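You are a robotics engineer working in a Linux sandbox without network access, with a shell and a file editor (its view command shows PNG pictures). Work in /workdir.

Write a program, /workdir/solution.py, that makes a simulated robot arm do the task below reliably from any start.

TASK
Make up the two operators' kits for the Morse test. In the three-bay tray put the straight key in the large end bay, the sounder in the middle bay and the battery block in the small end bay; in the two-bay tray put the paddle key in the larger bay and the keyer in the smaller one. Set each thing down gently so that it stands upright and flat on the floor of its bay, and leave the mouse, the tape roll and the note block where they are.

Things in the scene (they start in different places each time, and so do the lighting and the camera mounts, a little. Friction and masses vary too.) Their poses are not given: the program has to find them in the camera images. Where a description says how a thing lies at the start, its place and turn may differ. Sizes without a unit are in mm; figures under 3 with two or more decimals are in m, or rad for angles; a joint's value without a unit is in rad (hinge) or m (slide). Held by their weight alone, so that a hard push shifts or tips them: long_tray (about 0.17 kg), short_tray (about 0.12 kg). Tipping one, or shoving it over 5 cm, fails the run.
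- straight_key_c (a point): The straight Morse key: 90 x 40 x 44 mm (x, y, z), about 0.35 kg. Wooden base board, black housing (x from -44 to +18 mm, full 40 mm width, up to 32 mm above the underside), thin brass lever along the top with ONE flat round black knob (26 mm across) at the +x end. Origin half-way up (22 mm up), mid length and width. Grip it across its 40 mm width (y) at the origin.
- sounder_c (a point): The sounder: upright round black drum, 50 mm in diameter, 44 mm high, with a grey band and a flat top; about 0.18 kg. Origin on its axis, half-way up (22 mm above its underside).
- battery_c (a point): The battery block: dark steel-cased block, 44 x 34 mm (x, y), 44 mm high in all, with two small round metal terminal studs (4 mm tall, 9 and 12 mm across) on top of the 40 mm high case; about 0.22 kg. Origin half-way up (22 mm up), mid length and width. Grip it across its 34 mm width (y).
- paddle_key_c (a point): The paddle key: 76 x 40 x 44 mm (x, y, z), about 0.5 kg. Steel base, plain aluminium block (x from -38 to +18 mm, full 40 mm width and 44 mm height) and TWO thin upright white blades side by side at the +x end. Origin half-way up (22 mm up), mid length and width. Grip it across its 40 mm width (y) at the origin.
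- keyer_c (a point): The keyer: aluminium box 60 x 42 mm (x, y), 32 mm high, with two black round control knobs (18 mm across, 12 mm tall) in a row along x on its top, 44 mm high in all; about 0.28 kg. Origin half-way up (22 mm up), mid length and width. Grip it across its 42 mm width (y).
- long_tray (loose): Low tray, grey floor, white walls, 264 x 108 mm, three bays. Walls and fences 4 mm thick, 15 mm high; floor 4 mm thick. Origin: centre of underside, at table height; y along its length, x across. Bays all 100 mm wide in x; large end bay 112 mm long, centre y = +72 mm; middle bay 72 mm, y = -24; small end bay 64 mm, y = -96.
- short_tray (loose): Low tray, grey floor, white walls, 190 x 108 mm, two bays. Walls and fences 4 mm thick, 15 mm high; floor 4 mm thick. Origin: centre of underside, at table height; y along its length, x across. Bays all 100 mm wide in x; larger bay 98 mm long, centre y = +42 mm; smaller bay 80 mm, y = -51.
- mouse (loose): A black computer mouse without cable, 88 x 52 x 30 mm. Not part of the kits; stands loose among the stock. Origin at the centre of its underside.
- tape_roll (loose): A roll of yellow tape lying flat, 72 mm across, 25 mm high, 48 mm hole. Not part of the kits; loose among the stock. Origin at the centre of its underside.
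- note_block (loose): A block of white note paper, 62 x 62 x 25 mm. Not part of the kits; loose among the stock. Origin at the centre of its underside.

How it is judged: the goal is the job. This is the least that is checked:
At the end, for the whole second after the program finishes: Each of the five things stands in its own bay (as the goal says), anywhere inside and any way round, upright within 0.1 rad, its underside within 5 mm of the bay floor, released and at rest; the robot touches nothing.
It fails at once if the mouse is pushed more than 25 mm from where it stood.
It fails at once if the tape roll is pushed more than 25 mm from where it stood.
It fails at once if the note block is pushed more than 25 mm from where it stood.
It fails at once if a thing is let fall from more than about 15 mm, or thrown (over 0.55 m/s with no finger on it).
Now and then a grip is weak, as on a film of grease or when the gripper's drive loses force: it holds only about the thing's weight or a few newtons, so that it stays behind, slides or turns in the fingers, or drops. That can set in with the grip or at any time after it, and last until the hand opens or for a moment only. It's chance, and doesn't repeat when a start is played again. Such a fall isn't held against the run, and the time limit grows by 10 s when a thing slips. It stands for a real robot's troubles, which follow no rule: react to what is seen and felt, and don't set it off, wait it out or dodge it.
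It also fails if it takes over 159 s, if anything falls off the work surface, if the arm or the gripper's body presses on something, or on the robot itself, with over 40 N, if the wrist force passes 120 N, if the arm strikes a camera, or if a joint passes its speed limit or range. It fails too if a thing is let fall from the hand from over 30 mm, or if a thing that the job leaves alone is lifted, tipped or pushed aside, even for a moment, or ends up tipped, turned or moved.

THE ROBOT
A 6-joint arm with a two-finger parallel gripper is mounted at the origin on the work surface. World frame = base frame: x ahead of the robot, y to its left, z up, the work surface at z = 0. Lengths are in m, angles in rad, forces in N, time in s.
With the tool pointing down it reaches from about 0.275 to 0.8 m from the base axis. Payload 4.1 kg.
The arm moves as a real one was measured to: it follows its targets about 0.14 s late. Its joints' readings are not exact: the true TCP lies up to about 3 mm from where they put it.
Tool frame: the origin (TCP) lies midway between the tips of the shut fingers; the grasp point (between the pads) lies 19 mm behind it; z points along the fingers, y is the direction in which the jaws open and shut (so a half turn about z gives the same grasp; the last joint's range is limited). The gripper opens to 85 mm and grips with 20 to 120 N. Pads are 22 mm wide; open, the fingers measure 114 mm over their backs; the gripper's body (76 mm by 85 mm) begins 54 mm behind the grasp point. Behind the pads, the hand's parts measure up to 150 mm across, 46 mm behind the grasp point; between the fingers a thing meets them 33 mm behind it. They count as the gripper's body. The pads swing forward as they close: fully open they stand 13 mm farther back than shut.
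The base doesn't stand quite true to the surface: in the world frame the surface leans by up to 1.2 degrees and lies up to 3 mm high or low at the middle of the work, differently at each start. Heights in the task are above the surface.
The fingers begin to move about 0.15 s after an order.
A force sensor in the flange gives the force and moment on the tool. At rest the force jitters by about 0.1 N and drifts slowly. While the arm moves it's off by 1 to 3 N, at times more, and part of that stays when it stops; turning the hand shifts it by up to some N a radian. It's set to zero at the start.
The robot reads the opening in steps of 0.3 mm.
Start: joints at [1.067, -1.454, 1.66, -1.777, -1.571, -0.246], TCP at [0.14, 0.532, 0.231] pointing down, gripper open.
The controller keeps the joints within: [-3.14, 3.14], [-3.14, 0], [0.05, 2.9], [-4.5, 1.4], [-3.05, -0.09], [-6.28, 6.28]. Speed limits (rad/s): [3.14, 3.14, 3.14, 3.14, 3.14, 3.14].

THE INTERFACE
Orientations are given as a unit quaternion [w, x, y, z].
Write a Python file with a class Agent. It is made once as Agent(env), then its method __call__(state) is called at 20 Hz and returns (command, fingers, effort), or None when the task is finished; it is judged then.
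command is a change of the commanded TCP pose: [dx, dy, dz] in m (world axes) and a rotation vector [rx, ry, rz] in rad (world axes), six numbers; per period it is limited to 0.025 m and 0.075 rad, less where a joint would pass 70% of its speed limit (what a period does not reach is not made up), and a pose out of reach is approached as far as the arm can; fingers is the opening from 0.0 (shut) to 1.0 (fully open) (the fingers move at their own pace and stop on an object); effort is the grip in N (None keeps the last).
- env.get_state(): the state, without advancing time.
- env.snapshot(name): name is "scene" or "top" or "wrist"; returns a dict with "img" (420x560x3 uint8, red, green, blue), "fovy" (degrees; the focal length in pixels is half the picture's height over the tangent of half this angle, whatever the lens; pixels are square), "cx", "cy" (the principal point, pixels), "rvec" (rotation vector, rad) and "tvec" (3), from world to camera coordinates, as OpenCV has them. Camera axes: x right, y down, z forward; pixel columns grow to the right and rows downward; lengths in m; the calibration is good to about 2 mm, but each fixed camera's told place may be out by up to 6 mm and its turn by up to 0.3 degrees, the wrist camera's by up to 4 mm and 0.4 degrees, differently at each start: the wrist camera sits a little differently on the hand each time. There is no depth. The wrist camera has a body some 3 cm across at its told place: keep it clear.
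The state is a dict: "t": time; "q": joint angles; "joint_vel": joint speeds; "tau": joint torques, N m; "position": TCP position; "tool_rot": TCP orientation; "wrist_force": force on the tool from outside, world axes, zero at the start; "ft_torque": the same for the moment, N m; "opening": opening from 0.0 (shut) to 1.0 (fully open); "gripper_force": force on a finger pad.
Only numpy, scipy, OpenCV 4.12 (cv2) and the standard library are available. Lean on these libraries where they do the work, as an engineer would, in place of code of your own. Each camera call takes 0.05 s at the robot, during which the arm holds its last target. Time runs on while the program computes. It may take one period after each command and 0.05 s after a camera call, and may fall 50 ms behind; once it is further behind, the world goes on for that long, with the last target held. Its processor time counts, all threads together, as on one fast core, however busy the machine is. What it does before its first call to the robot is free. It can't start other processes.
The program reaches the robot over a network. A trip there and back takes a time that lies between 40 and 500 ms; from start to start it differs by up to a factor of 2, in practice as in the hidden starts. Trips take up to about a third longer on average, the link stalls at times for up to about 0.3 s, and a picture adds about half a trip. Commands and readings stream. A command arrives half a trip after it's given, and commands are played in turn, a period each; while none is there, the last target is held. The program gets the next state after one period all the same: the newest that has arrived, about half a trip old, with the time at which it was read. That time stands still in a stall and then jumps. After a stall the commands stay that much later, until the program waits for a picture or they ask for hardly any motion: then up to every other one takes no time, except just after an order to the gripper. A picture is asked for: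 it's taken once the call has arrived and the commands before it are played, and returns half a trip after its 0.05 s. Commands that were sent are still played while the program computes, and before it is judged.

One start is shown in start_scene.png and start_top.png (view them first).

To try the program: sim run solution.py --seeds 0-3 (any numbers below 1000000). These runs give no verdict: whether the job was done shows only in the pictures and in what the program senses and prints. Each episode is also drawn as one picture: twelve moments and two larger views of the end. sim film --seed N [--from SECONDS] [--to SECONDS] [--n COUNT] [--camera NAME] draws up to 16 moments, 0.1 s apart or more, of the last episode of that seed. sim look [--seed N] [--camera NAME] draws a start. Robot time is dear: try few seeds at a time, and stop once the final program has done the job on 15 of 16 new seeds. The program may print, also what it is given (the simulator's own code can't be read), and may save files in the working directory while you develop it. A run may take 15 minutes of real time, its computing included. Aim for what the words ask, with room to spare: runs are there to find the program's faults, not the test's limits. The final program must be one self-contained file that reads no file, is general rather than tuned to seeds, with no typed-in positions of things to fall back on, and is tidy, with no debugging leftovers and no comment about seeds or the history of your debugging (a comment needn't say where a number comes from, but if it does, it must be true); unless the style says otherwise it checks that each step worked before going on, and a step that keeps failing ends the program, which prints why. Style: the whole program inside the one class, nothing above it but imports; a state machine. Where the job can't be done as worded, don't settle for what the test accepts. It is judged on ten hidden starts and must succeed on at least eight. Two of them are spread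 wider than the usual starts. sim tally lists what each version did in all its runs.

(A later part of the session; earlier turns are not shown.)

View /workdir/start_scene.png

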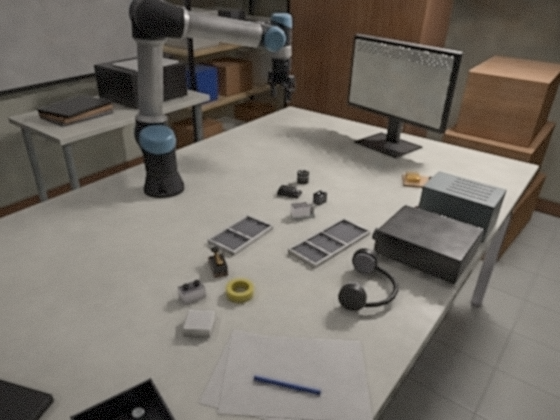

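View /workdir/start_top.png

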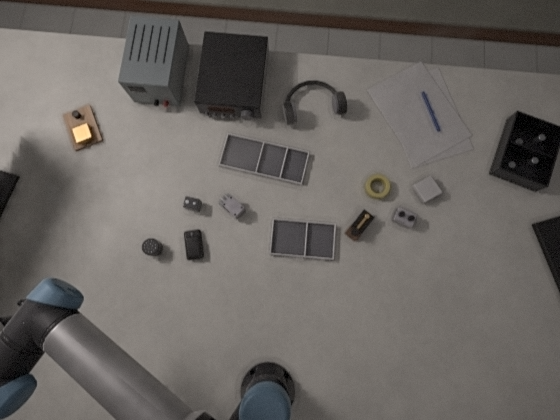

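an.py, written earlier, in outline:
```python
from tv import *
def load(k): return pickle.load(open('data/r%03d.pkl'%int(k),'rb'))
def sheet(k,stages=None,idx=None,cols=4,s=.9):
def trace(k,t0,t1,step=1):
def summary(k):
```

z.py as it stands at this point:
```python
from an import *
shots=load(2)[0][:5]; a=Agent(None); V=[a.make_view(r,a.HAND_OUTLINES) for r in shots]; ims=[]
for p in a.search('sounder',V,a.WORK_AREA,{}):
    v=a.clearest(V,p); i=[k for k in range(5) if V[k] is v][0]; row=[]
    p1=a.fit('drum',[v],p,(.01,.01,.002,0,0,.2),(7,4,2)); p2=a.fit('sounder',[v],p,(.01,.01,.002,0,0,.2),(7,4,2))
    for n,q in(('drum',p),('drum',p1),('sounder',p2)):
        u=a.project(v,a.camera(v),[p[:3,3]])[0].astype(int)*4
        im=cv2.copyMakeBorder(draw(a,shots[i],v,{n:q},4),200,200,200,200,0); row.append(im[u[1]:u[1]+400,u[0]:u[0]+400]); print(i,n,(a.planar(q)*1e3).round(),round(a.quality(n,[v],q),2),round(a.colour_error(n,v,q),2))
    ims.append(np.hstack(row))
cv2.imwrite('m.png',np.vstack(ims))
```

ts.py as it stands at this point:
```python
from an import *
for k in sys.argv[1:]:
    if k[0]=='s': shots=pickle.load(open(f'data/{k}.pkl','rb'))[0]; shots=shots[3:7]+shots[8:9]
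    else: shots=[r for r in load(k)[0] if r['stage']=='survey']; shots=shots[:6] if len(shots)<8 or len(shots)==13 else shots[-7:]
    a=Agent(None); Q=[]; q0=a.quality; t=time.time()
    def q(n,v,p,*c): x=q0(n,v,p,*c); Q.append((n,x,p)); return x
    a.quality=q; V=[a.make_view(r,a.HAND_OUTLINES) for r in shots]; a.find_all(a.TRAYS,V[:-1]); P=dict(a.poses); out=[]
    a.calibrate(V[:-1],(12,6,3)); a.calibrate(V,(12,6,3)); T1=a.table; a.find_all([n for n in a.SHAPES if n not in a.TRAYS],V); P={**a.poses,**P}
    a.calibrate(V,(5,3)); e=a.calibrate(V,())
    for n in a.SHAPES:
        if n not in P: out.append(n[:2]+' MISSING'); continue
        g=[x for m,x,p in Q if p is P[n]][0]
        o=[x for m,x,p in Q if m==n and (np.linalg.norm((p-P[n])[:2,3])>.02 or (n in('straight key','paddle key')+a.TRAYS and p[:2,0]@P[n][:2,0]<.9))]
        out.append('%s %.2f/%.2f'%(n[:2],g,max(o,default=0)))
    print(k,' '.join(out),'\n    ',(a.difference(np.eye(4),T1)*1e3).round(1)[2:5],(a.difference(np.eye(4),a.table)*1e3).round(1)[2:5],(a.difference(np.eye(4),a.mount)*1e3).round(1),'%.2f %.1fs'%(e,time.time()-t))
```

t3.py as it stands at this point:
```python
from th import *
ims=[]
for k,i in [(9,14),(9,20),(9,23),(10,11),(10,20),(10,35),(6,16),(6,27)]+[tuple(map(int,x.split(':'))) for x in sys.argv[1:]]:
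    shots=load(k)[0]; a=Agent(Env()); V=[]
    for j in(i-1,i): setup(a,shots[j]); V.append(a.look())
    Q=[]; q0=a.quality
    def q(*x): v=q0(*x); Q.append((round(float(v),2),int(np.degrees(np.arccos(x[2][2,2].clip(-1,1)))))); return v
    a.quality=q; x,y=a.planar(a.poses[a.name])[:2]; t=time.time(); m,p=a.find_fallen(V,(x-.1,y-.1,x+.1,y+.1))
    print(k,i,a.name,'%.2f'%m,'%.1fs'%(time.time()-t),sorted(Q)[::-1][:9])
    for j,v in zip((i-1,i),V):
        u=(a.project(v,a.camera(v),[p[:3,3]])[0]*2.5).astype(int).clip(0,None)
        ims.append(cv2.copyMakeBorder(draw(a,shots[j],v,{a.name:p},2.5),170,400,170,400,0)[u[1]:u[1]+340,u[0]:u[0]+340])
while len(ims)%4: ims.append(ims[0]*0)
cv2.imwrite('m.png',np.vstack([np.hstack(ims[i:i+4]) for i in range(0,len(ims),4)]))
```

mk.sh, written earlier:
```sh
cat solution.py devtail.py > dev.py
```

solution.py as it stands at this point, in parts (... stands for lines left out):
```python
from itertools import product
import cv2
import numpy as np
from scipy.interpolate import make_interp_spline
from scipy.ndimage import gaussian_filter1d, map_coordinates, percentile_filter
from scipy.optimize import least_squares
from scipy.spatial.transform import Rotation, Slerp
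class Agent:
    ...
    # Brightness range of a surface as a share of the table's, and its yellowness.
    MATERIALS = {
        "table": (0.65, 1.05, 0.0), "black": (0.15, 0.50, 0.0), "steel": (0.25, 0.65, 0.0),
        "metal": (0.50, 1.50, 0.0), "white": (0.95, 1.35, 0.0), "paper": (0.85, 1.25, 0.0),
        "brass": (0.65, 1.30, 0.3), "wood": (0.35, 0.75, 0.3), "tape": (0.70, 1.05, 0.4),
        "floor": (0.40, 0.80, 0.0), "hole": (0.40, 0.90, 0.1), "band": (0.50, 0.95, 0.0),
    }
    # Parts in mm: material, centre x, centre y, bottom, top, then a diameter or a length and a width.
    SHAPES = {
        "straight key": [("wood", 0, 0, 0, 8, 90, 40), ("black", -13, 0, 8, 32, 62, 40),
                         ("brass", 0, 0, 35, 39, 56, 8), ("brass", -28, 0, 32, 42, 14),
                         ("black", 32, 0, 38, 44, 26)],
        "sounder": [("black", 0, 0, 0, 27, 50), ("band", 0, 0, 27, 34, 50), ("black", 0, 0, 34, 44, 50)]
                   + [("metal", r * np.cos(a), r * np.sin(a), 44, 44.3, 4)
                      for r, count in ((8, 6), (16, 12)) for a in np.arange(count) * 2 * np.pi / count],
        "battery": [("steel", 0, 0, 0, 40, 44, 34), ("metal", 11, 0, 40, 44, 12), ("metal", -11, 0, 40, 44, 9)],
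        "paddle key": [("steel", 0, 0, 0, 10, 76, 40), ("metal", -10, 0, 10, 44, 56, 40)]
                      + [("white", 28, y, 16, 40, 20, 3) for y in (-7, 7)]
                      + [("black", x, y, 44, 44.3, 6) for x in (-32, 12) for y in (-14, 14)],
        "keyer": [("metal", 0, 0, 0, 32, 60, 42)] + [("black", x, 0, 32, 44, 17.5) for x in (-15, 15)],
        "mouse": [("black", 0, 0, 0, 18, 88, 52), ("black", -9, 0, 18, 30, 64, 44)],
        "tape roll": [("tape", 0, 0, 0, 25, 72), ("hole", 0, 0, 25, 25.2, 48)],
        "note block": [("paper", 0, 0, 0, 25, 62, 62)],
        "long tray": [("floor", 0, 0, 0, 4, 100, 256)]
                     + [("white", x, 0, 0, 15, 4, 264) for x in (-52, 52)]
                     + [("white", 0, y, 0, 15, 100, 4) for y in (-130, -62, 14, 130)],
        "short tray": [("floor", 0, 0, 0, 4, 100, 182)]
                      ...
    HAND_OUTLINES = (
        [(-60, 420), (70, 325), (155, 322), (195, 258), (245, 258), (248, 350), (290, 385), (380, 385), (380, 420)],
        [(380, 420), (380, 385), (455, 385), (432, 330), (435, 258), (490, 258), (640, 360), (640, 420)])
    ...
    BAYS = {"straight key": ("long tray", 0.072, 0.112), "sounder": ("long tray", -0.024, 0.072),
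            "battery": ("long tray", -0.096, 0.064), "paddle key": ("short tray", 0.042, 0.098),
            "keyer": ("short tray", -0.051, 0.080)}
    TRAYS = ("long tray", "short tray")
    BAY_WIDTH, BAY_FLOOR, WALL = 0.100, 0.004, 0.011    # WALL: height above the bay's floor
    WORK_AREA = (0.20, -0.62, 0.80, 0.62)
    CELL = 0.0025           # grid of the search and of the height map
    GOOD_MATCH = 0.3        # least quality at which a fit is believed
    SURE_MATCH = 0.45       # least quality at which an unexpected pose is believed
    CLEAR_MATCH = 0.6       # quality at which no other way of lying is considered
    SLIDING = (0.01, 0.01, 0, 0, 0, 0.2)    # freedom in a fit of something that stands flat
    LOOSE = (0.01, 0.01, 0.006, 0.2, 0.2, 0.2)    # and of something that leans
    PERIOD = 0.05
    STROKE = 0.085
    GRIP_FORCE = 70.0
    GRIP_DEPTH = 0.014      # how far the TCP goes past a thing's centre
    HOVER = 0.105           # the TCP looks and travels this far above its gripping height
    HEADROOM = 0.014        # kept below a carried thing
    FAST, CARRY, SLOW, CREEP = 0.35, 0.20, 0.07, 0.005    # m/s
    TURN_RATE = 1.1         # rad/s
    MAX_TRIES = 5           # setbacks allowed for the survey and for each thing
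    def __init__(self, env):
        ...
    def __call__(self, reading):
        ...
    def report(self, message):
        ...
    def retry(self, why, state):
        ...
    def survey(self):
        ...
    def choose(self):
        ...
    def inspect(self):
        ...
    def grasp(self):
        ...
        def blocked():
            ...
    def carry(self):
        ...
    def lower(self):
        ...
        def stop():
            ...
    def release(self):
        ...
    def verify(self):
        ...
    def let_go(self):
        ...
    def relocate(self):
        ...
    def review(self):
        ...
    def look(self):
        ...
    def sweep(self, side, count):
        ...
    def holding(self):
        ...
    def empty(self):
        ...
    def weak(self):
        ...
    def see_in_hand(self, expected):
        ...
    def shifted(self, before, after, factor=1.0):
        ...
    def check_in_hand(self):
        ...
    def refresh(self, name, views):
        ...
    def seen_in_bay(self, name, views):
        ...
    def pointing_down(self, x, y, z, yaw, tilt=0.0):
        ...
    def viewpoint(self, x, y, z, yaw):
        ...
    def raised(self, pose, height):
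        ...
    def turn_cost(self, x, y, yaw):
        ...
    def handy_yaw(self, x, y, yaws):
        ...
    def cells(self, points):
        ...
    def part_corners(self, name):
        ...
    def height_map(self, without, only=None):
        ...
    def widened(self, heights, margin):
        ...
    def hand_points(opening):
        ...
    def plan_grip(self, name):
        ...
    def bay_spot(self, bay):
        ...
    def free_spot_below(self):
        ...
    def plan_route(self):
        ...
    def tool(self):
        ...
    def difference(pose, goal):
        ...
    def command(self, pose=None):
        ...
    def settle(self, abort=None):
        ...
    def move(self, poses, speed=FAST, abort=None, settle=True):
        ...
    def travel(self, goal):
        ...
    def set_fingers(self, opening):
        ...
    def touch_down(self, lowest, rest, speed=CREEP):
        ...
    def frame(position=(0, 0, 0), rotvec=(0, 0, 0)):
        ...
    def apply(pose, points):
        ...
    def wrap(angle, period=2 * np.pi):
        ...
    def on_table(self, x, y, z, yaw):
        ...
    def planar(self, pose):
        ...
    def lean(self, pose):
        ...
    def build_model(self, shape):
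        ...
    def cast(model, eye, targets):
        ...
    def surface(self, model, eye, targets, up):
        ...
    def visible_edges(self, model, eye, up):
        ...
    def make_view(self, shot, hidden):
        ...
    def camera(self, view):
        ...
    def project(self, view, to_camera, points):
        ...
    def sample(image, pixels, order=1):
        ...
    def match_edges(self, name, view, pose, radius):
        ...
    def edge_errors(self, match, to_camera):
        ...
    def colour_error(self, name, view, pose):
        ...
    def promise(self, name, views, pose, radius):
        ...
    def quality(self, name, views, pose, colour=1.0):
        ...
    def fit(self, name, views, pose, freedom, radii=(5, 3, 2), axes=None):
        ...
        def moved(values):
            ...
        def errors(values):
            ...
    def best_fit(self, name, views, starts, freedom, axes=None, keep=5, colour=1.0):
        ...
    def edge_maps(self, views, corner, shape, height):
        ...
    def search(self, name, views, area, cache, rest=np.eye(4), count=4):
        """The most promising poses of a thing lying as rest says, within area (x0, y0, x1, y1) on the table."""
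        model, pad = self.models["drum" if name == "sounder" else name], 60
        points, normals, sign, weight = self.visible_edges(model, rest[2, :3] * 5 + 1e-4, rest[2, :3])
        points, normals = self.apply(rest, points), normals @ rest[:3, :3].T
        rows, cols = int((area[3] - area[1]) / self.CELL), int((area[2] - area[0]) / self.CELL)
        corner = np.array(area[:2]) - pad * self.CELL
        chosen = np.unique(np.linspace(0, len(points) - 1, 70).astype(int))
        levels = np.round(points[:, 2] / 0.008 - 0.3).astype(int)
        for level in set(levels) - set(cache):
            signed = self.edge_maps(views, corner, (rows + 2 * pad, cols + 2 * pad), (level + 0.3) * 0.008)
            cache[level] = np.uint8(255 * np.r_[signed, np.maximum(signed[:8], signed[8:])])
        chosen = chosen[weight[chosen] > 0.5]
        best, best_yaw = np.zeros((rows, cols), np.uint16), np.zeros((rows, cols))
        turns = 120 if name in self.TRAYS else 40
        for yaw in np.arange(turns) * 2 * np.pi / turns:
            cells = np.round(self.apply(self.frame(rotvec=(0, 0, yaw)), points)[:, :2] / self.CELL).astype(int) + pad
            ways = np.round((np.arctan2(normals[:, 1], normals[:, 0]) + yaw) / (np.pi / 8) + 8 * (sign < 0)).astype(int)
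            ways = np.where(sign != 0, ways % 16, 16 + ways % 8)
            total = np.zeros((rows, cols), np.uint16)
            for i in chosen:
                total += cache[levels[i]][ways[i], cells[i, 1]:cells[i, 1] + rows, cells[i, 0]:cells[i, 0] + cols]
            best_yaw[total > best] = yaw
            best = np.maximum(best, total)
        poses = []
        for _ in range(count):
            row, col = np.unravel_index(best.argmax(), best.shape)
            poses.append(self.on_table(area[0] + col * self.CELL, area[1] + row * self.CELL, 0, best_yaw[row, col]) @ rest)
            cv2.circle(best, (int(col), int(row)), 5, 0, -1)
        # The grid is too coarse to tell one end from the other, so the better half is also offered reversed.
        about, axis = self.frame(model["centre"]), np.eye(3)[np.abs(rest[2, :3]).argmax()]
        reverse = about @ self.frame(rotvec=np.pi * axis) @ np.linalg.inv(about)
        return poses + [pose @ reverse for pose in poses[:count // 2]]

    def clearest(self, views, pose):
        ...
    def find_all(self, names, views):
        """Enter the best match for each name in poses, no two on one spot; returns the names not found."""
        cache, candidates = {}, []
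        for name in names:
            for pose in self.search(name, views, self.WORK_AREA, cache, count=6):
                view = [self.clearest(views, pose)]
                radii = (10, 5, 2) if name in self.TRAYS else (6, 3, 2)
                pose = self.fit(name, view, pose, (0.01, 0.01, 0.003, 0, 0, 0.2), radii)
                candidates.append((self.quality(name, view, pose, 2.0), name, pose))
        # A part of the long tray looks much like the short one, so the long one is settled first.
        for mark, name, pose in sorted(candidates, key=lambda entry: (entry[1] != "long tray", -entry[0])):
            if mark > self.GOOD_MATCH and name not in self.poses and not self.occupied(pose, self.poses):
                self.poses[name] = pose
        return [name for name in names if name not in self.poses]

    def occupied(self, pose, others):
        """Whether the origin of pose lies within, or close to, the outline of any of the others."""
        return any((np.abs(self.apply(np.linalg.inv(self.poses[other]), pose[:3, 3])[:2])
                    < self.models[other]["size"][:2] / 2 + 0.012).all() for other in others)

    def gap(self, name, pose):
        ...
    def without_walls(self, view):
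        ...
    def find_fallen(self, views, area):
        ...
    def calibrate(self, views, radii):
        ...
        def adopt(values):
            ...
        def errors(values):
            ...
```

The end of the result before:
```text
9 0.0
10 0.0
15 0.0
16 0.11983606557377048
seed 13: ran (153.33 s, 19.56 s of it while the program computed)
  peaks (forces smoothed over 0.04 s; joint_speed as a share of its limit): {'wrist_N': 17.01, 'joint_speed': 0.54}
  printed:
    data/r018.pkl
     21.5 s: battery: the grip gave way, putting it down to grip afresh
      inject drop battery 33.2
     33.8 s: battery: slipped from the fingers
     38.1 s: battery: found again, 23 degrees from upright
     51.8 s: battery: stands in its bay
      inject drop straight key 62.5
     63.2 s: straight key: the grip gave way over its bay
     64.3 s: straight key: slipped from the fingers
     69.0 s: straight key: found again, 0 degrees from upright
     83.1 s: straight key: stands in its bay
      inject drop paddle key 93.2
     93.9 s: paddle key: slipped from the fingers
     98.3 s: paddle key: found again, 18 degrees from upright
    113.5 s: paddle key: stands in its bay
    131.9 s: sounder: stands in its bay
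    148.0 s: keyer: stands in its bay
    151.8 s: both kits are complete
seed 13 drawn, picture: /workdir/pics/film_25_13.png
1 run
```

```bash
cd /workdir; md5sum solution.py; sim run solution.py --seeds 100-107
```

```text
18bc1a17c9928664eebdca051333f2ba  solution.py
seed 100: ran (101.81 s, 9.92 s of it while the program computed)
  peaks (forces smoothed over 0.04 s; joint_speed as a share of its limit): {'wrist_N': 19.49, 'joint_speed': 0.51}
  printed:
     31.9 s: straight key: stands in its bay
     48.3 s: paddle key: stands in its bay
     63.6 s: keyer: stands in its bay
     80.0 s: sounder: stands in its bay
     96.1 s: battery: stands in its bay
    100.4 s: both kits are complete
seed 101: ran (103.3 s, 9.57 s of it while the program computed)
  peaks (forces smoothed over 0.04 s; joint_speed as a share of its limit): {'wrist_N': 10.29, 'joint_speed': 0.5}
  printed:
     30.3 s: paddle key: stands in its bay
     47.2 s: straight key: stands in its bay
     64.4 s: keyer: stands in its bay
     81.5 s: sounder: stands in its bay
     97.9 s: battery: stands in its bay
    101.8 s: both kits are complete
seed 102: ran (106.07 s, 11.5 s of it while the program computed)
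  peaks (forces smoothed over 0.04 s; joint_speed as a share of its limit): {'wrist_N': 16.48, 'joint_speed': 0.53}
  printed:
     31.6 s: paddle key: stands in its bay
     49.1 s: straight key: stands in its bay
     66.1 s: battery: stands in its bay
     83.6 s: sounder: stands in its bay
    100.7 s: keyer: stands in its bay
    104.6 s: both kits are complete
seed 103: ran (119.46 s, 11.46 s of it while the program computed)
  peaks (forces smoothed over 0.04 s; joint_speed as a share of its limit): {'wrist_N': 13.59, 'joint_speed': 0.53}
  printed:
     13.8 s: cannot find the mouse
     30.2 s: cannot find the mouse: things will be carried high enough to clear it
     48.7 s: paddle key: stands in its bay
     65.1 s: battery: stands in its bay
     81.7 s: sounder: stands in its bay
     96.8 s: straight key: stands in its bay
    114.2 s: keyer: stands in its bay
    118.0 s: both kits are complete
seed 104: ran (113.98 s, 12.72 s of it while the program computed)
  peaks (forces smoothed over 0.04 s; joint_speed as a share of its limit): {'wrist_N': 15.6, 'joint_speed': 0.51}
  printed:
     33.3 s: keyer: stands in its bay
     47.1 s: battery: stands in its bay
     66.4 s: sounder: stands in its bay
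     83.5 s: straight key: stands in its bay
     90.0 s: paddle key: the grip gave way, putting it down to grip afresh
    108.6 s: paddle key: stands in its bay
    112.5 s: both kits are complete
seed 105: ran (107.56 s, 10.31 s of it while the program computed)
  peaks (forces smoothed over 0.04 s; joint_speed as a share of its limit): {'wrist_N': 12.94, 'joint_speed': 0.47}
  printed:
     33.4 s: paddle key: stands in its bay
     49.1 s: straight key: stands in its bay
     65.4 s: battery: stands in its bay
     82.2 s: sounder: stands in its bay
    101.8 s: keyer: stands in its bay
    106.1 s: both kits are complete
seed 106: ran (103.42 s, 9.12 s of it while the program computed)
  peaks (forces smoothed over 0.04 s; joint_speed as a share of its limit): {'wrist_N': 15.72, 'joint_speed': 0.48}
  printed:
     32.5 s: battery: stands in its bay
     49.5 s: sounder: stands in its bay
     64.7 s: paddle key: stands in its bay
     81.4 s: keyer: stands in its bay
     98.0 s: straight key: stands in its bay
    102.0 s: both kits are complete
seed 107: ran (102.91 s, 9.52 s of it while the program computed)
  peaks (forces smoothed over 0.04 s; joint_speed as a share of its limit): {'wrist_N': 18.21, 'joint_speed': 0.6}
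  printed:
     28.5 s: paddle key: stands in its bay
     45.1 s: sounder: stands in its bay
     61.7 s: battery: stands in its bay
     78.1 s: straight key: stands in its bay
     97.5 s: keyer: stands in its bay
    101.5 s: both kits are complete
seed 100 drawn, picture: /workdir/pics/film_33_100.png
seed 101 drawn, picture: /workdir/pics/film_33_101.png
seed 102 drawn, picture: /workdir/pics/film_33_102.png
seed 103 drawn, picture: /workdir/pics/film_33_103.png
seed 104 drawn, picture: /workdir/pics/film_33_104.png
seed 105 drawn, picture: /workdir/pics/film_33_105.png
seed 106 drawn, picture: /workdir/pics/film_33_106.png
seed 107 drawn, picture: /workdir/pics/film_33_107.png
8 run
```

```bash
cd /workdir; cat > cmp.py <<'E'
import sys,glob,subprocess,cv2,numpy as np,os
rows=[]
for s in sys.argv[1:]:
    p=subprocess.run(['sim','look','--seed',s,'--camera','top'],capture_output=True,text=True).stdout.split()[-1]
    a=cv2.imread(p); f=max(glob.glob(f'pics/film_*_{s}.png'),key=os.path.getmtime); b=cv2.resize(cv2.imread(f)[675:,600:],(560,420),interpolation=cv2.INTER_AREA)
    d=cv2.GaussianBlur(cv2.absdiff(a,b),(0,0),.7)*4
    r=np.hstack([cv2.resize(cv2.convertScaleAbs(x[100:300,85:485],alpha=1.3),None,fx=1.55,fy=1.55,interpolation=cv2.INTER_CUBIC) for x in (a,b,d)]); cv2.putText(r,s,(5,25),0,.8,(0,0,255),2); rows.append(r)
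cv2.imwrite('m.png',np.vstack(rows))
E
python3 cmp.py 100 101 102 103 104 105 106 107
```

View /workdir/m.png

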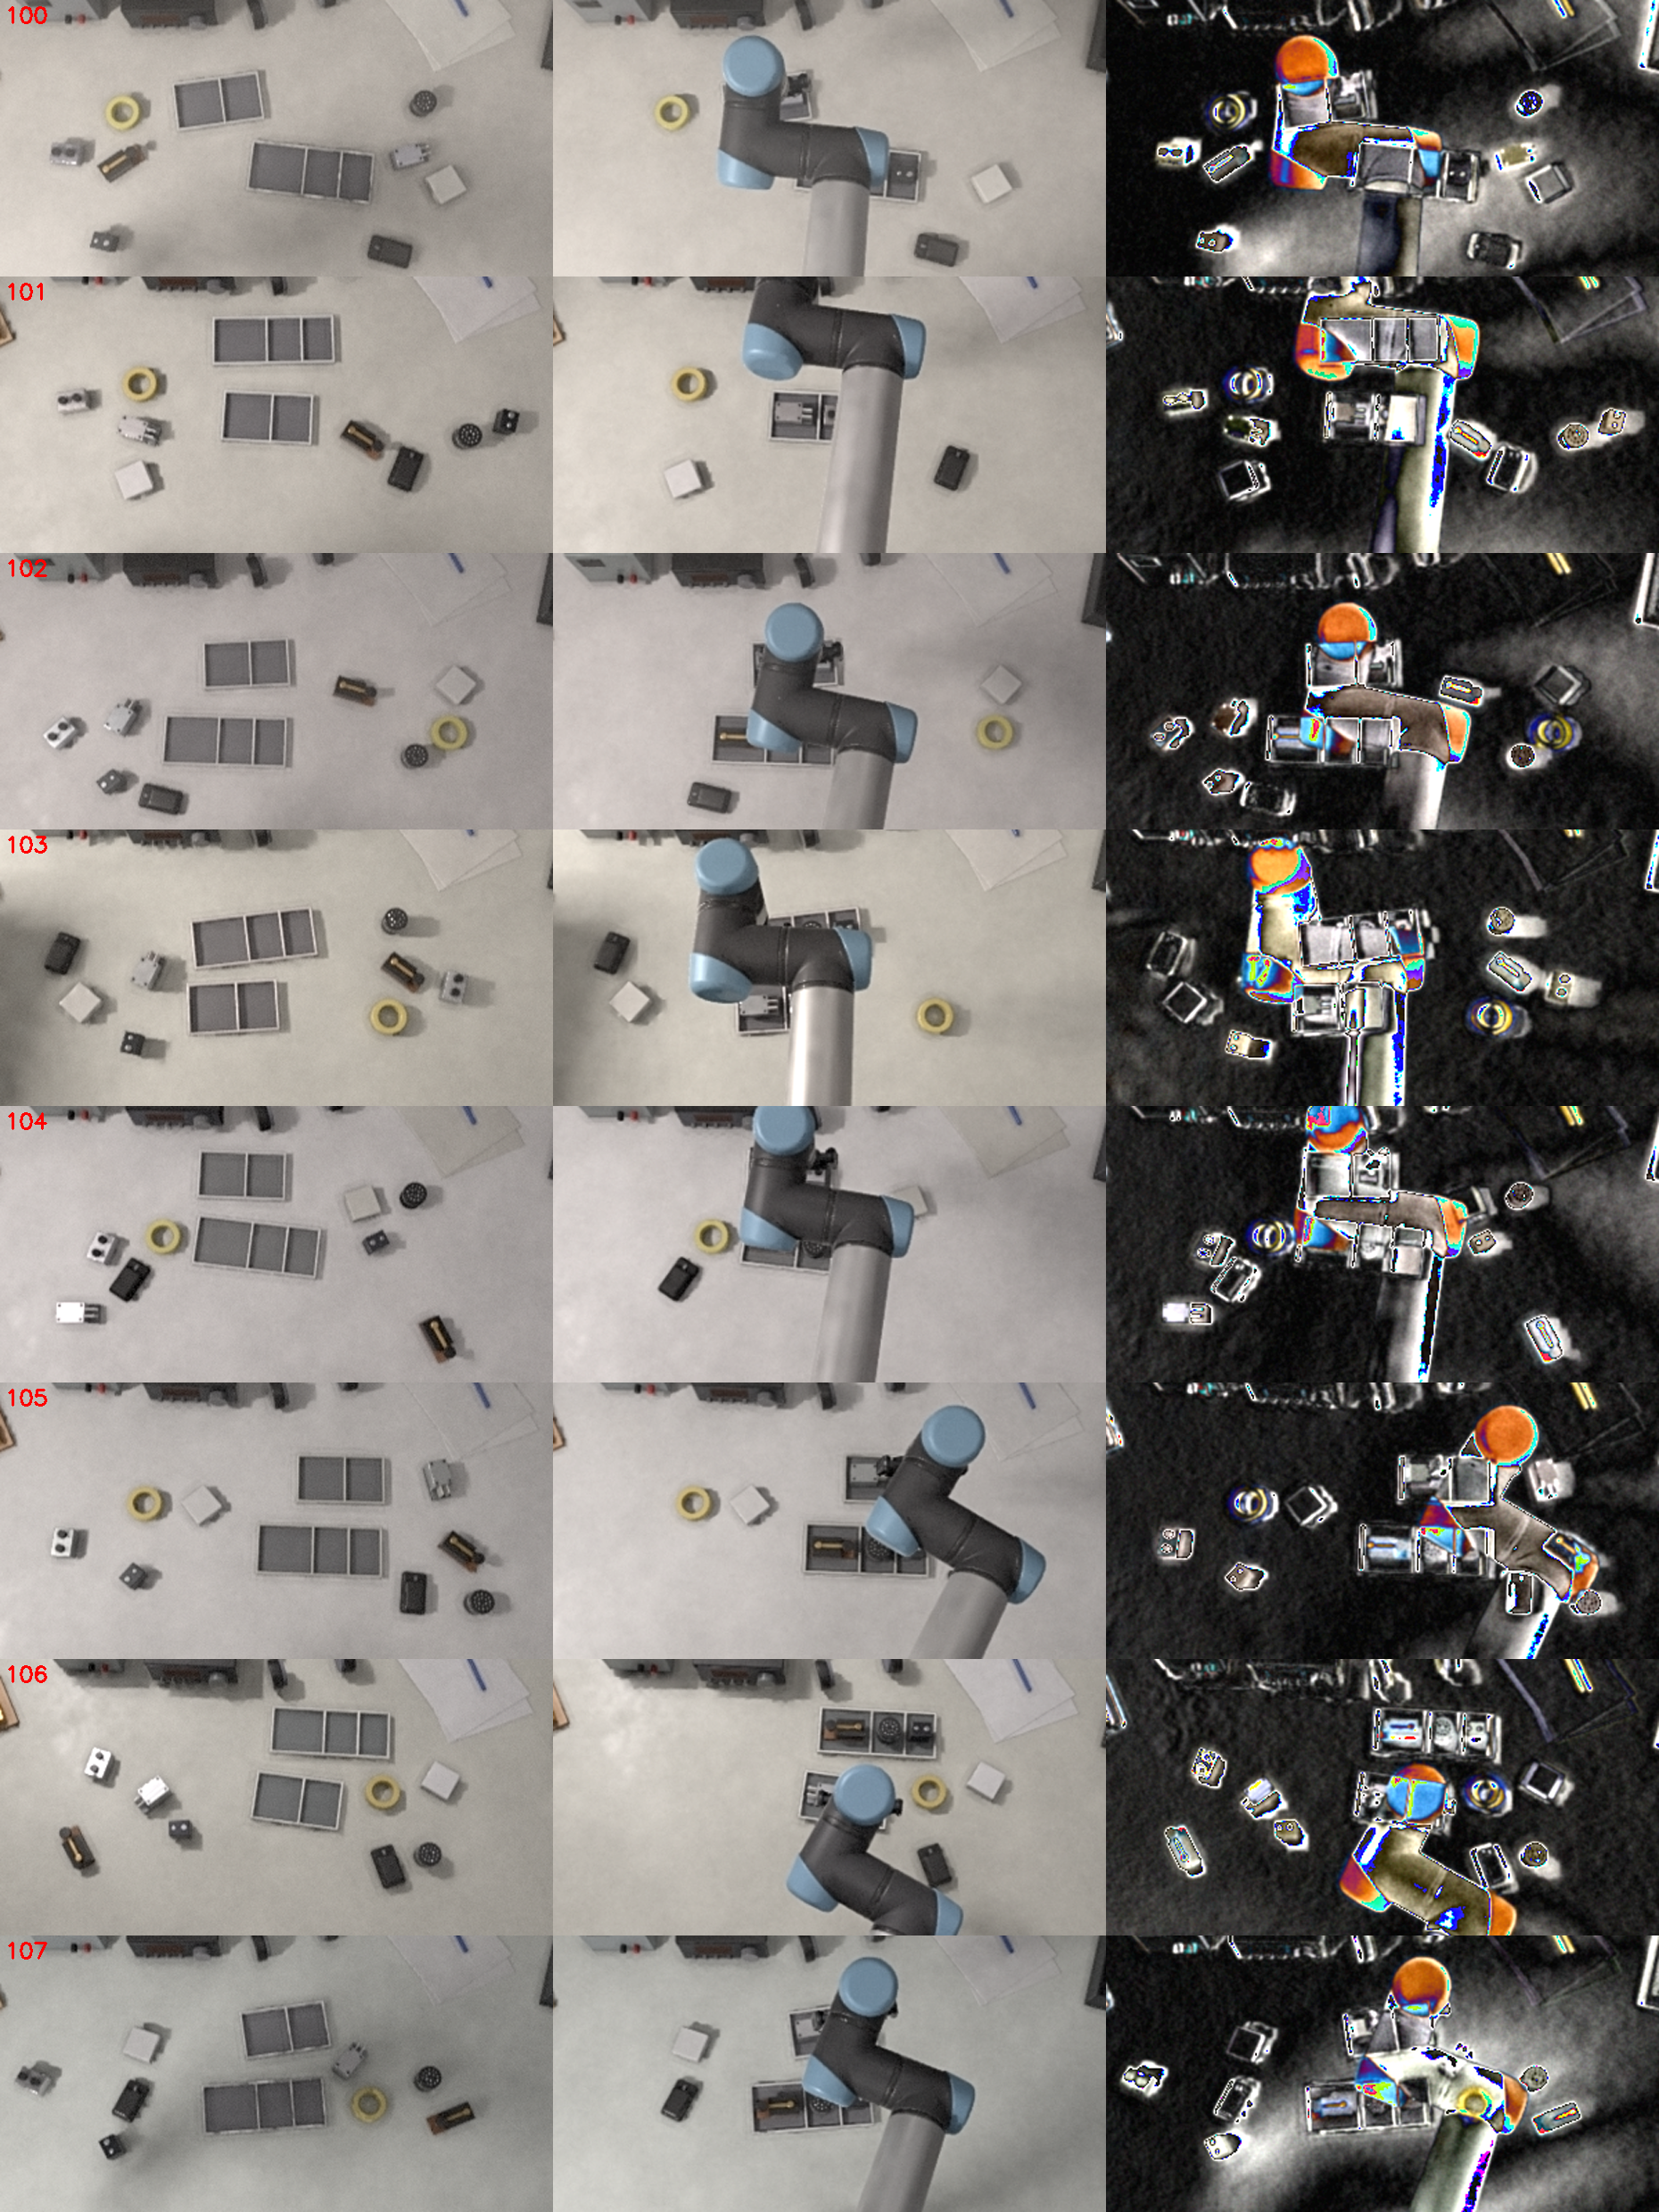

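```bash
cd /workdir; cat dev.py - > sv.py <<'E'

_Dev=Agent
class Agent(_Dev):
    def __call__(s,st):
        c=super().__call__(st)
        if s.state!='survey' or s.tries: s.dump(); return None
        return c
E
sim run sv.py --seeds 103 | head -6; cat > z.py <<'E'
from an import *
ims=[]
for k in (19,12,14):
    shots=[r for r in load(k)[0] if r['stage']=='survey'][:6]; a=Agent(None); V=[a.make_view(r,a.HAND_OUTLINES) for r in shots]
    a.find_all(a.TRAYS,V[:-1]); a.calibrate(V[:-1],(12,6,3)); a.calibrate(V,(12,6,3)); out=[]
    for p in a.search('mouse',V,a.WORK_AREA,{},count=6):
        v=a.clearest(V,p); q=a.fit('mouse',[v],p,(.01,.01,.003,0,0,.2),(6,3,2)); out.append(((a.planar(q)*[1e3,1e3,1e3,57]).round().tolist(),round(a.quality('mouse',[v],q,2),2),round(a.colour_error('mouse',v,q),2)))
    print(k,*out,sep='\n  ')
    x,y={19:(.59,.5),12:(.44,.392),14:(.45,-.368)}[k]
    p=a.search('mouse',V,(x-.05,y-.05,x+.05,y+.05),{})[0]; v=a.clearest(V,p); j=[i for i in range(6) if V[i] is v][0]; q=a.fit('mouse',[v],p,(.01,.01,.003,0,0,.2),(6,3,2)); print('  local',a.planar(q).round(3),a.quality('mouse',[v],q,2),a.colour_error('mouse',v,q))
    u=a.project(v,a.camera(v),[q[:3,3]])[0].astype(int)*4
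    ims.append(cv2.convertScaleAbs(cv2.copyMakeBorder(draw(a,shots[j],v,{'mouse':q},4),260,260,260,260,0)[u[1]:u[1]+520,u[0]:u[0]+520],alpha=1.5))
cv2.imwrite('m.png',np.hstack(ims))
E
rm m.png; python3 z.py
```

View /workdir/m.png

```text
seed 103: ran (16.88 s, 2.61 s of it while the program computed)
  peaks (forces smoothed over 0.04 s; joint_speed as a share of its limit): {'wrist_N': 2.63, 'joint_speed': 0.53}
  printed:
    data/r019.pkl
     13.5 s: cannot find the mouse
seed 103 drawn, picture: /workdir/pics/film_34_103.png
19
  ([353.0, 260.0, -0.0, 81.0], np.float64(0.11), np.float64(0.1))
  ([504.0, -289.0, -0.0, 47.0], np.float64(0.27), np.float64(0.06))
  ([512.0, 256.0, -2.0, -24.0], np.float64(-0.16), np.float64(0.26))
  ([407.0, 122.0, 0.0, 92.0], np.float64(0.34), np.float64(0.09))
  ([617.0, -72.0, -1.0, -84.0], np.float64(0.43), np.float64(0.12))
  ([350.0, 250.0, -0.0, 86.0], np.float64(-0.09), np.float64(0.14))
  ([352.0, 260.0, -0.0, -100.0], np.float64(0.07), np.float64(0.12))
  ([505.0, -289.0, 0.0, -125.0], np.float64(0.26), np.float64(0.05))
  ([512.0, 255.0, -2.0, 153.0], np.float64(-0.17), np.float64(0.25))
  local [ 0.551  0.447 -0.001  2.812] 0.4828727384638464 0.0010849288118030377
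12
  ([439.0, -347.0, 2.0, 19.0], np.float64(0.41), np.float64(0.04))
  ([440.0, 392.0, -0.0, -19.0], np.float64(0.41), np.float64(0.02))
  ([460.0, 464.0, -0.0, -115.0], np.float64(0.36), np.float64(0.03))
  ([450.0, 232.0, -0.0, -104.0], np.float64(0.03), np.float64(0.11))
  ([325.0, 347.0, -1.0, -70.0], np.float64(-0.05), np.float64(0.18))
  ([463.0, -7.0, -0.0, -82.0], np.float64(0.27), np.float64(0.12))
  ([440.0, -348.0, 2.0, -161.0], np.float64(0.4), np.float64(0.05))
  ([441.0, 392.0, -1.0, 159.0], np.float64(0.42), np.float64(0.02))
  ([460.0, 464.0, 0.0, 63.0], np.float64(0.35), np.float64(0.04))
  local [ 0.44   0.392  0.    -0.32 ] 0.4109128310297873 0.019919164815256674
14
  ([525.0, 215.0, -2.0, -100.0], np.float64(0.33), np.float64(0.06))
  ([617.0, -234.0, -1.0, -141.0], np.float64(0.48), np.float64(0.06))
  ([521.0, 199.0, -2.0, -102.0], np.float64(0.33), np.float64(0.06))
  ([448.0, -371.0, -3.0, 16.0], np.float64(0.65), np.float64(0.0))
  ([638.0, -11.0, -1.0, -96.0], np.float64(0.48), np.float64(0.04))
  ([590.0, -6.0, -1.0, 83.0], np.float64(0.26), np.float64(0.04))
  ([524.0, 215.0, -2.0, 79.0], np.float64(0.34), np.float64(0.07))
  ([616.0, -234.0, 1.0, 39.0], np.float64(0.37), np.float64(0.09))
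  ([521.0, 199.0, -1.0, 77.0], np.float64(0.33), np.float64(0.07))
  local [ 0.448 -0.37  -0.003 -2.857] 0.6499450101223315 0.003942489347630932
```

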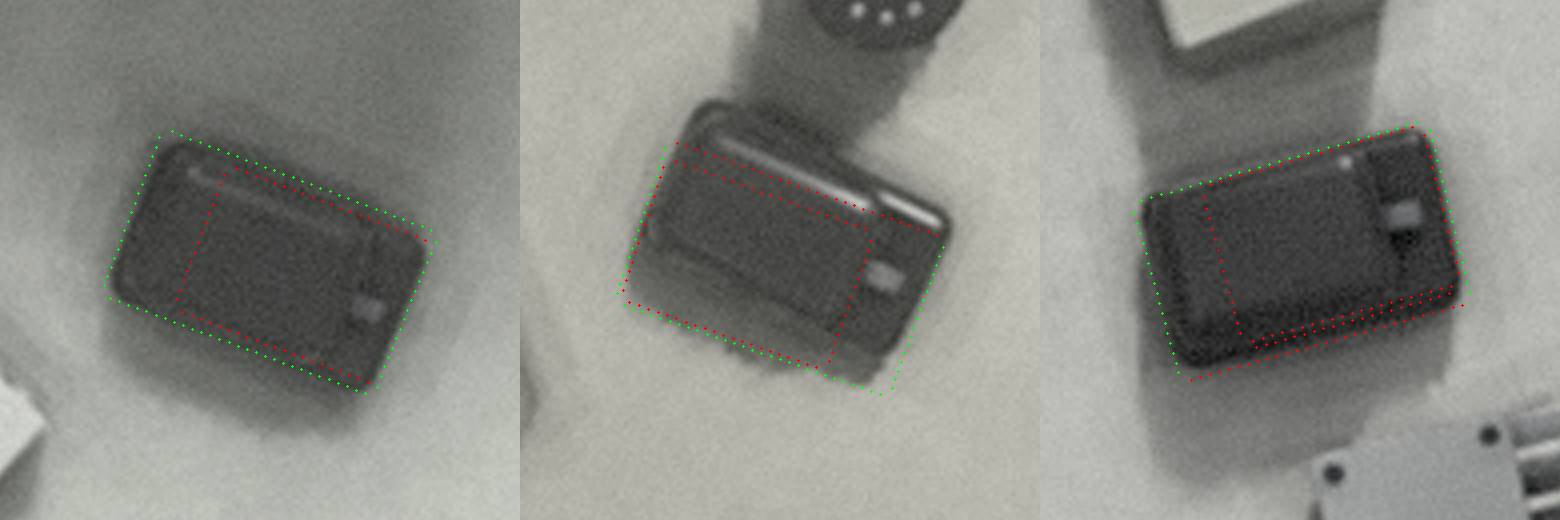

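```bash
cd /workdir; python3 - <<'E'
s=open('solution.py').read()
def rep(a,b,n=1):
    global s
    assert s.count(a)==n,(a,s.count(a)); s=s.replace(a,b)
rep('''        chosen = np.unique(np.linspace(0, len(points) - 1, 70).astype(int))
''','''        strong = np.flatnonzero(weight > 0.5)
        chosen = np.unique(strong[np.linspace(0, len(strong) - 1, 64).astype(int)])
''')
rep('''        chosen = chosen[weight[chosen] > 0.5]
''','')
rep('for level in set(levels) - set(cache):','for level in set(levels[chosen]) - set(cache):')
open('solution.py','w').write(s)
E
cat > z.py <<'E'
from an import *
D=[]
for k in (5,6,7,8,9,10,11,12,13,14,15,16,19):
    S=load(k)[0]; shots=[r for r in S if r['stage']=='survey'][:6]; a=Agent(None); V=[a.make_view(r,a.HAND_OUTLINES) for r in shots]
    if k==19: a.find_all(a.TRAYS,V[:-1]); a.calibrate(V[:-1],(12,6,3)); a.calibrate(V,(12,6,3)); x,y=.551,.447
    else: a.table=S[-1]['table']; a.mount=S[-1]['mount']; x,y=a.planar(S[-1]['poses']['mouse'])[:2]
    D.append((a,V,x,y,{}))
def ev(L,W,H,hl,hw,wx,wz):
    out=[]
    for a,V,x,y,c in D:
        a.models['mouse']=a.build_model([("black",0,0,0,H,L,W),("black",-10,0,H,30,hl,hw),("band",wx,0,H,wz,11,7)])
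        out.append(max(a.quality('mouse',[v],a.fit('mouse',[v],p,(.01,.01,.003,0,0,.2),(6,3,2)),2) for p in a.search('mouse',V,(x-.04,y-.04,x+.04,y+.04),c,count=2) for v in[a.clearest(V,p)]))
    print(L,W,H,hl,hw,wx,wz,'%.3f'%np.mean(out),np.round(out,2))
for c in [(88,52,18,64,44,28,24),(86,50,18,62,42,28,24),(86,50,14,62,42,28,24),(85,49,16,60,40,28,24),(86,50,16,60,40,26,24),(86,50,16,60,40,28,27),(87,51,14,60,42,28,24),(86,50,16,62,44,28,22)]: ev(*c)
E
python3 z.py
```

```text
88 52 18 64 44 28 24 0.592 [0.61 0.61 0.58 0.67 0.65 0.56 0.65 0.5  0.62 0.62 0.64 0.51 0.48]
86 50 18 62 42 28 24 0.639 [0.63 0.61 0.65 0.72 0.67 0.59 0.7  0.56 0.66 0.67 0.71 0.62 0.51]
86 50 14 62 42 28 24 0.643 [0.65 0.6  0.65 0.7  0.68 0.62 0.72 0.58 0.68 0.65 0.71 0.62 0.51]
85 49 16 60 40 28 24 0.646 [0.68 0.59 0.66 0.71 0.66 0.61 0.71 0.59 0.7  0.65 0.72 0.63 0.5 ]
86 50 16 60 40 26 24 0.627 [0.66 0.61 0.62 0.72 0.64 0.61 0.69 0.56 0.65 0.62 0.68 0.59 0.5 ]
86 50 16 60 40 28 27 0.653 [0.68 0.61 0.65 0.74 0.67 0.62 0.72 0.59 0.69 0.67 0.71 0.62 0.52]
87 51 14 60 42 28 24 0.643 [0.65 0.62 0.66 0.74 0.67 0.6  0.72 0.57 0.67 0.65 0.7  0.61 0.51]
86 50 16 62 44 28 22 0.635 [0.63 0.59 0.64 0.71 0.67 0.59 0.7  0.59 0.64 0.64 0.7  0.64 0.51]
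```

```bash
cd /workdir; python3 - <<'E'
s=open('solution.py').read()
def rep(a,b,n=1):
    global s
    assert s.count(a)==n,(a,s.count(a)); s=s.replace(a,b)
def between(a,b,new):
    global s
    i=s.index(a); j=s.index(b,i); s=s[:i]+new+s[j:]
rep('''[("black", 0, 0, 0, 18, 88, 52), ("black", -9, 0, 18, 30, 64, 44)],''','''[("black", 0, 0, 0, 16, 86, 50), ("black", -10, 0, 16, 30, 60, 40), ("band", 28, 0, 16, 27, 11, 7)],''')
rep('''then a diameter or a length and a width.
''','''then a diameter or a length and a width.
    # Rounded parts are entered a little small, as they look.
''')
between('        cache, candidates = {}, []\n','    def occupied(','''        cache = {}
        # What is missed at first gets a longer list of candidates, since look-alikes can fill a short one.
        for count in (6, 24):
            candidates = []
            for name in names:
                for pose in self.search(name, views, self.WORK_AREA, cache, count=count):
                    if self.occupied(pose, self.poses):
                        continue
                    view, radii = [self.clearest(views, pose)], (10, 5, 2) if name in self.TRAYS else (6, 3, 2)
                    pose = self.fit(name, view, pose, (0.01, 0.01, 0.003, 0, 0, 0.2), radii)
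                    candidates.append((self.quality(name, view, pose, 2.0), name, pose))
            # A part of the long tray looks much like the short one, so the long one is settled first.
            for mark, name, pose in sorted(candidates, key=lambda entry: (entry[1] != "long tray", -entry[0])):
                if mark > self.GOOD_MATCH and name not in self.poses and not self.occupied(pose, self.poses):
                    self.poses[name] = pose
            names = [name for name in names if name not in self.poses]
        return names

''')
open('solution.py','w').write(s)
E
python3 ts.py s0 s1 s2 s3 s4 0 2 5 6 7 8 9 10 11 12 13 14 15 16 19 | grep -v '^  '; python3 t3.py | cut -c1-60; sh mk.sh
```

```text
s0 st 0.66/0.38 so 0.76/0.14 ba 0.78/0.32 pa 0.72/0.45 ke 0.68/0.33 mo 0.67/0.27 ta 0.66/-0.12 no 0.74/0.05 lo 0.82/0.64 sh 0.82/0.69 
s1 st 0.76/0.40 so 0.90/0.06 ba 0.89/0.46 pa 0.77/0.53 ke 0.74/0.17 mo 0.66/0.26 ta 0.66/-0.08 no 0.92/-0.13 lo 0.77/0.58 sh 0.84/0.71 
s2 st 0.67/0.34 so 0.75/0.11 ba 0.88/0.55 pa 0.75/0.43 ke 0.71/0.44 mo 0.64/0.44 ta 0.64/-0.05 no 0.81/0.00 lo 0.95/0.66 sh 0.85/0.79 
s3 st 0.75/0.36 so 0.89/0.08 ba 0.87/0.48 pa 0.79/0.53 ke 0.74/0.17 mo 0.69/0.27 ta 0.65/0.03 no 0.87/-0.17 lo 0.80/0.62 sh 0.90/0.71 
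s4 st 0.71/0.33 so 0.86/0.14 ba 0.90/0.38 pa 0.72/0.40 ke 0.70/0.23 mo 0.72/0.44 ta 0.62/-0.20 no 0.80/0.00 lo 0.85/0.65 sh 0.86/0.65 
0 st 0.65/0.29 so 0.78/0.01 ba 0.91/0.57 pa 0.71/0.50 ke 0.69/0.32 mo 0.76/0.43 ta 0.68/-0.06 no 0.86/0.00 lo 0.81/0.57 sh 0.85/0.69 
2 st 0.71/0.33 so 0.81/0.04 ba 0.92/0.46 pa 0.81/0.55 ke 0.80/0.19 mo 0.69/0.34 ta 0.59/-0.04 no 0.83/-0.13 lo 0.74/0.58 sh 0.81/0.68 
5 st 0.77/0.39 so 0.76/0.09 ba 0.88/0.31 pa 0.78/0.49 ke 0.61/0.37 mo 0.67/0.16 ta 0.75/-0.08 no 0.87/0.00 lo 0.81/0.56 sh 0.86/0.72 
6 st 0.64/0.36 so 0.69/0.14 ba 0.84/0.38 pa 0.75/0.48 ke 0.78/0.23 mo 0.61/0.37 ta 0.66/-0.03 no 0.91/0.00 lo 0.87/0.66 sh 0.83/0.68 
7 st 0.71/0.41 so 0.71/0.07 ba 0.87/0.45 pa 0.78/0.41 ke 0.62/0.22 mo 0.67/0.27 ta 0.69/-0.12 no 0.81/-0.09 lo 0.85/0.66 sh 0.82/0.69 
8 st 0.76/0.35 so 0.68/0.04 ba 0.88/0.53 pa 0.82/0.53 ke 0.81/0.21 mo 0.74/0.40 ta 0.62/-0.07 no 0.86/0.00 lo 0.79/0.63 sh 0.86/0.72 
9 st 0.71/0.37 so 0.92/0.12 ba 0.90/0.47 pa 0.70/0.43 ke 0.74/0.39 mo 0.67/0.43 ta 0.63/0.01 no 0.91/0.08 lo 0.79/0.62 sh 0.85/0.69 
10 st 0.59/0.36 so 0.63/0.10 ba 0.91/0.44 pa 0.76/0.57 ke 0.71/0.38 mo 0.62/0.26 ta 0.68/-0.10 no 0.86/-0.21 lo 0.83/0.64 sh 0.84/0.70 
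11 st 0.68/0.33 so 0.66/0.10 ba 0.82/0.42 pa 0.66/0.45 ke 0.80/0.28 mo 0.72/0.41 ta 0.74/-0.08 no 0.93/0.00 lo 0.84/0.65 sh 0.95/0.76 
12 st 0.70/0.33 so 0.87/0.09 ba 0.89/0.43 pa 0.69/0.49 ke 0.64/0.26 mo 0.59/0.37 ta 0.66/-0.05 no 0.82/0.00 lo 0.82/0.62 sh 0.82/0.69 
13 st 0.65/0.23 so 0.67/-0.01 ba 0.85/0.40 pa 0.83/0.46 ke 0.69/0.22 mo 0.69/0.34 ta 0.76/-0.08 no 0.76/-0.37 lo 0.83/0.73 sh 0.85/0.70 
14 st 0.69/0.28 so 0.91/0.10 ba 0.91/0.47 pa 0.71/0.47 ke 0.61/0.26 mo 0.66/0.38 ta 0.69/-0.00 no 0.88/-0.06 lo 0.86/0.72 sh 0.79/0.70 
15 st 0.70/0.36 so 0.88/0.10 ba 0.88/0.49 pa 0.73/0.43 ke 0.75/0.41 mo 0.70/0.41 ta 0.64/-0.03 no 0.87/-0.21 lo 0.85/0.66 sh 0.82/0.71 
16 st 0.68/0.39 so 0.90/0.12 ba 0.92/0.45 pa 0.75/0.42 ke 0.65/0.17 mo 0.62/0.41 ta 0.55/0.02 no 0.84/-0.16 lo 0.79/0.59 sh 0.89/0.69 
19 st 0.68/0.42 so 0.70/0.06 ba 0.85/0.33 pa 0.71/0.42 ke 0.81/0.24 mo 0.52/0.30 ta 0.68/0.01 no 0.91/0.12 lo 0.82/0.64 sh 0.84/0.67 
9 14 keyer 0.72 0.5s [(0.74, 2), (0.74, 2), (0.74, 2), (0.74
9 20 battery 0.55 2.5s [(0.59, 17), (0.59, 17), (0.51, 160),
9 23 battery 0.68 0.5s [(0.72, 14), (0.63, 12), (0.63, 12), 
10 11 sounder 0.51 3.1s [(0.55, 18), (0.55, 18), (0.55, 17),
10 20 battery 0.67 0.9s [(0.83, 86), (0.83, 85), (0.81, 95),
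10 35 paddle key 0.64 0.7s [(0.75, 1), (0.74, 3), (0.65, 5),
6 16 sounder 0.67 1.9s [(0.67, 0), (0.66, 0), (0.58, 6), (0.
6 27 paddle key 0.71 1.1s [(0.72, 2), (0.72, 1), (0.71, 0),
```

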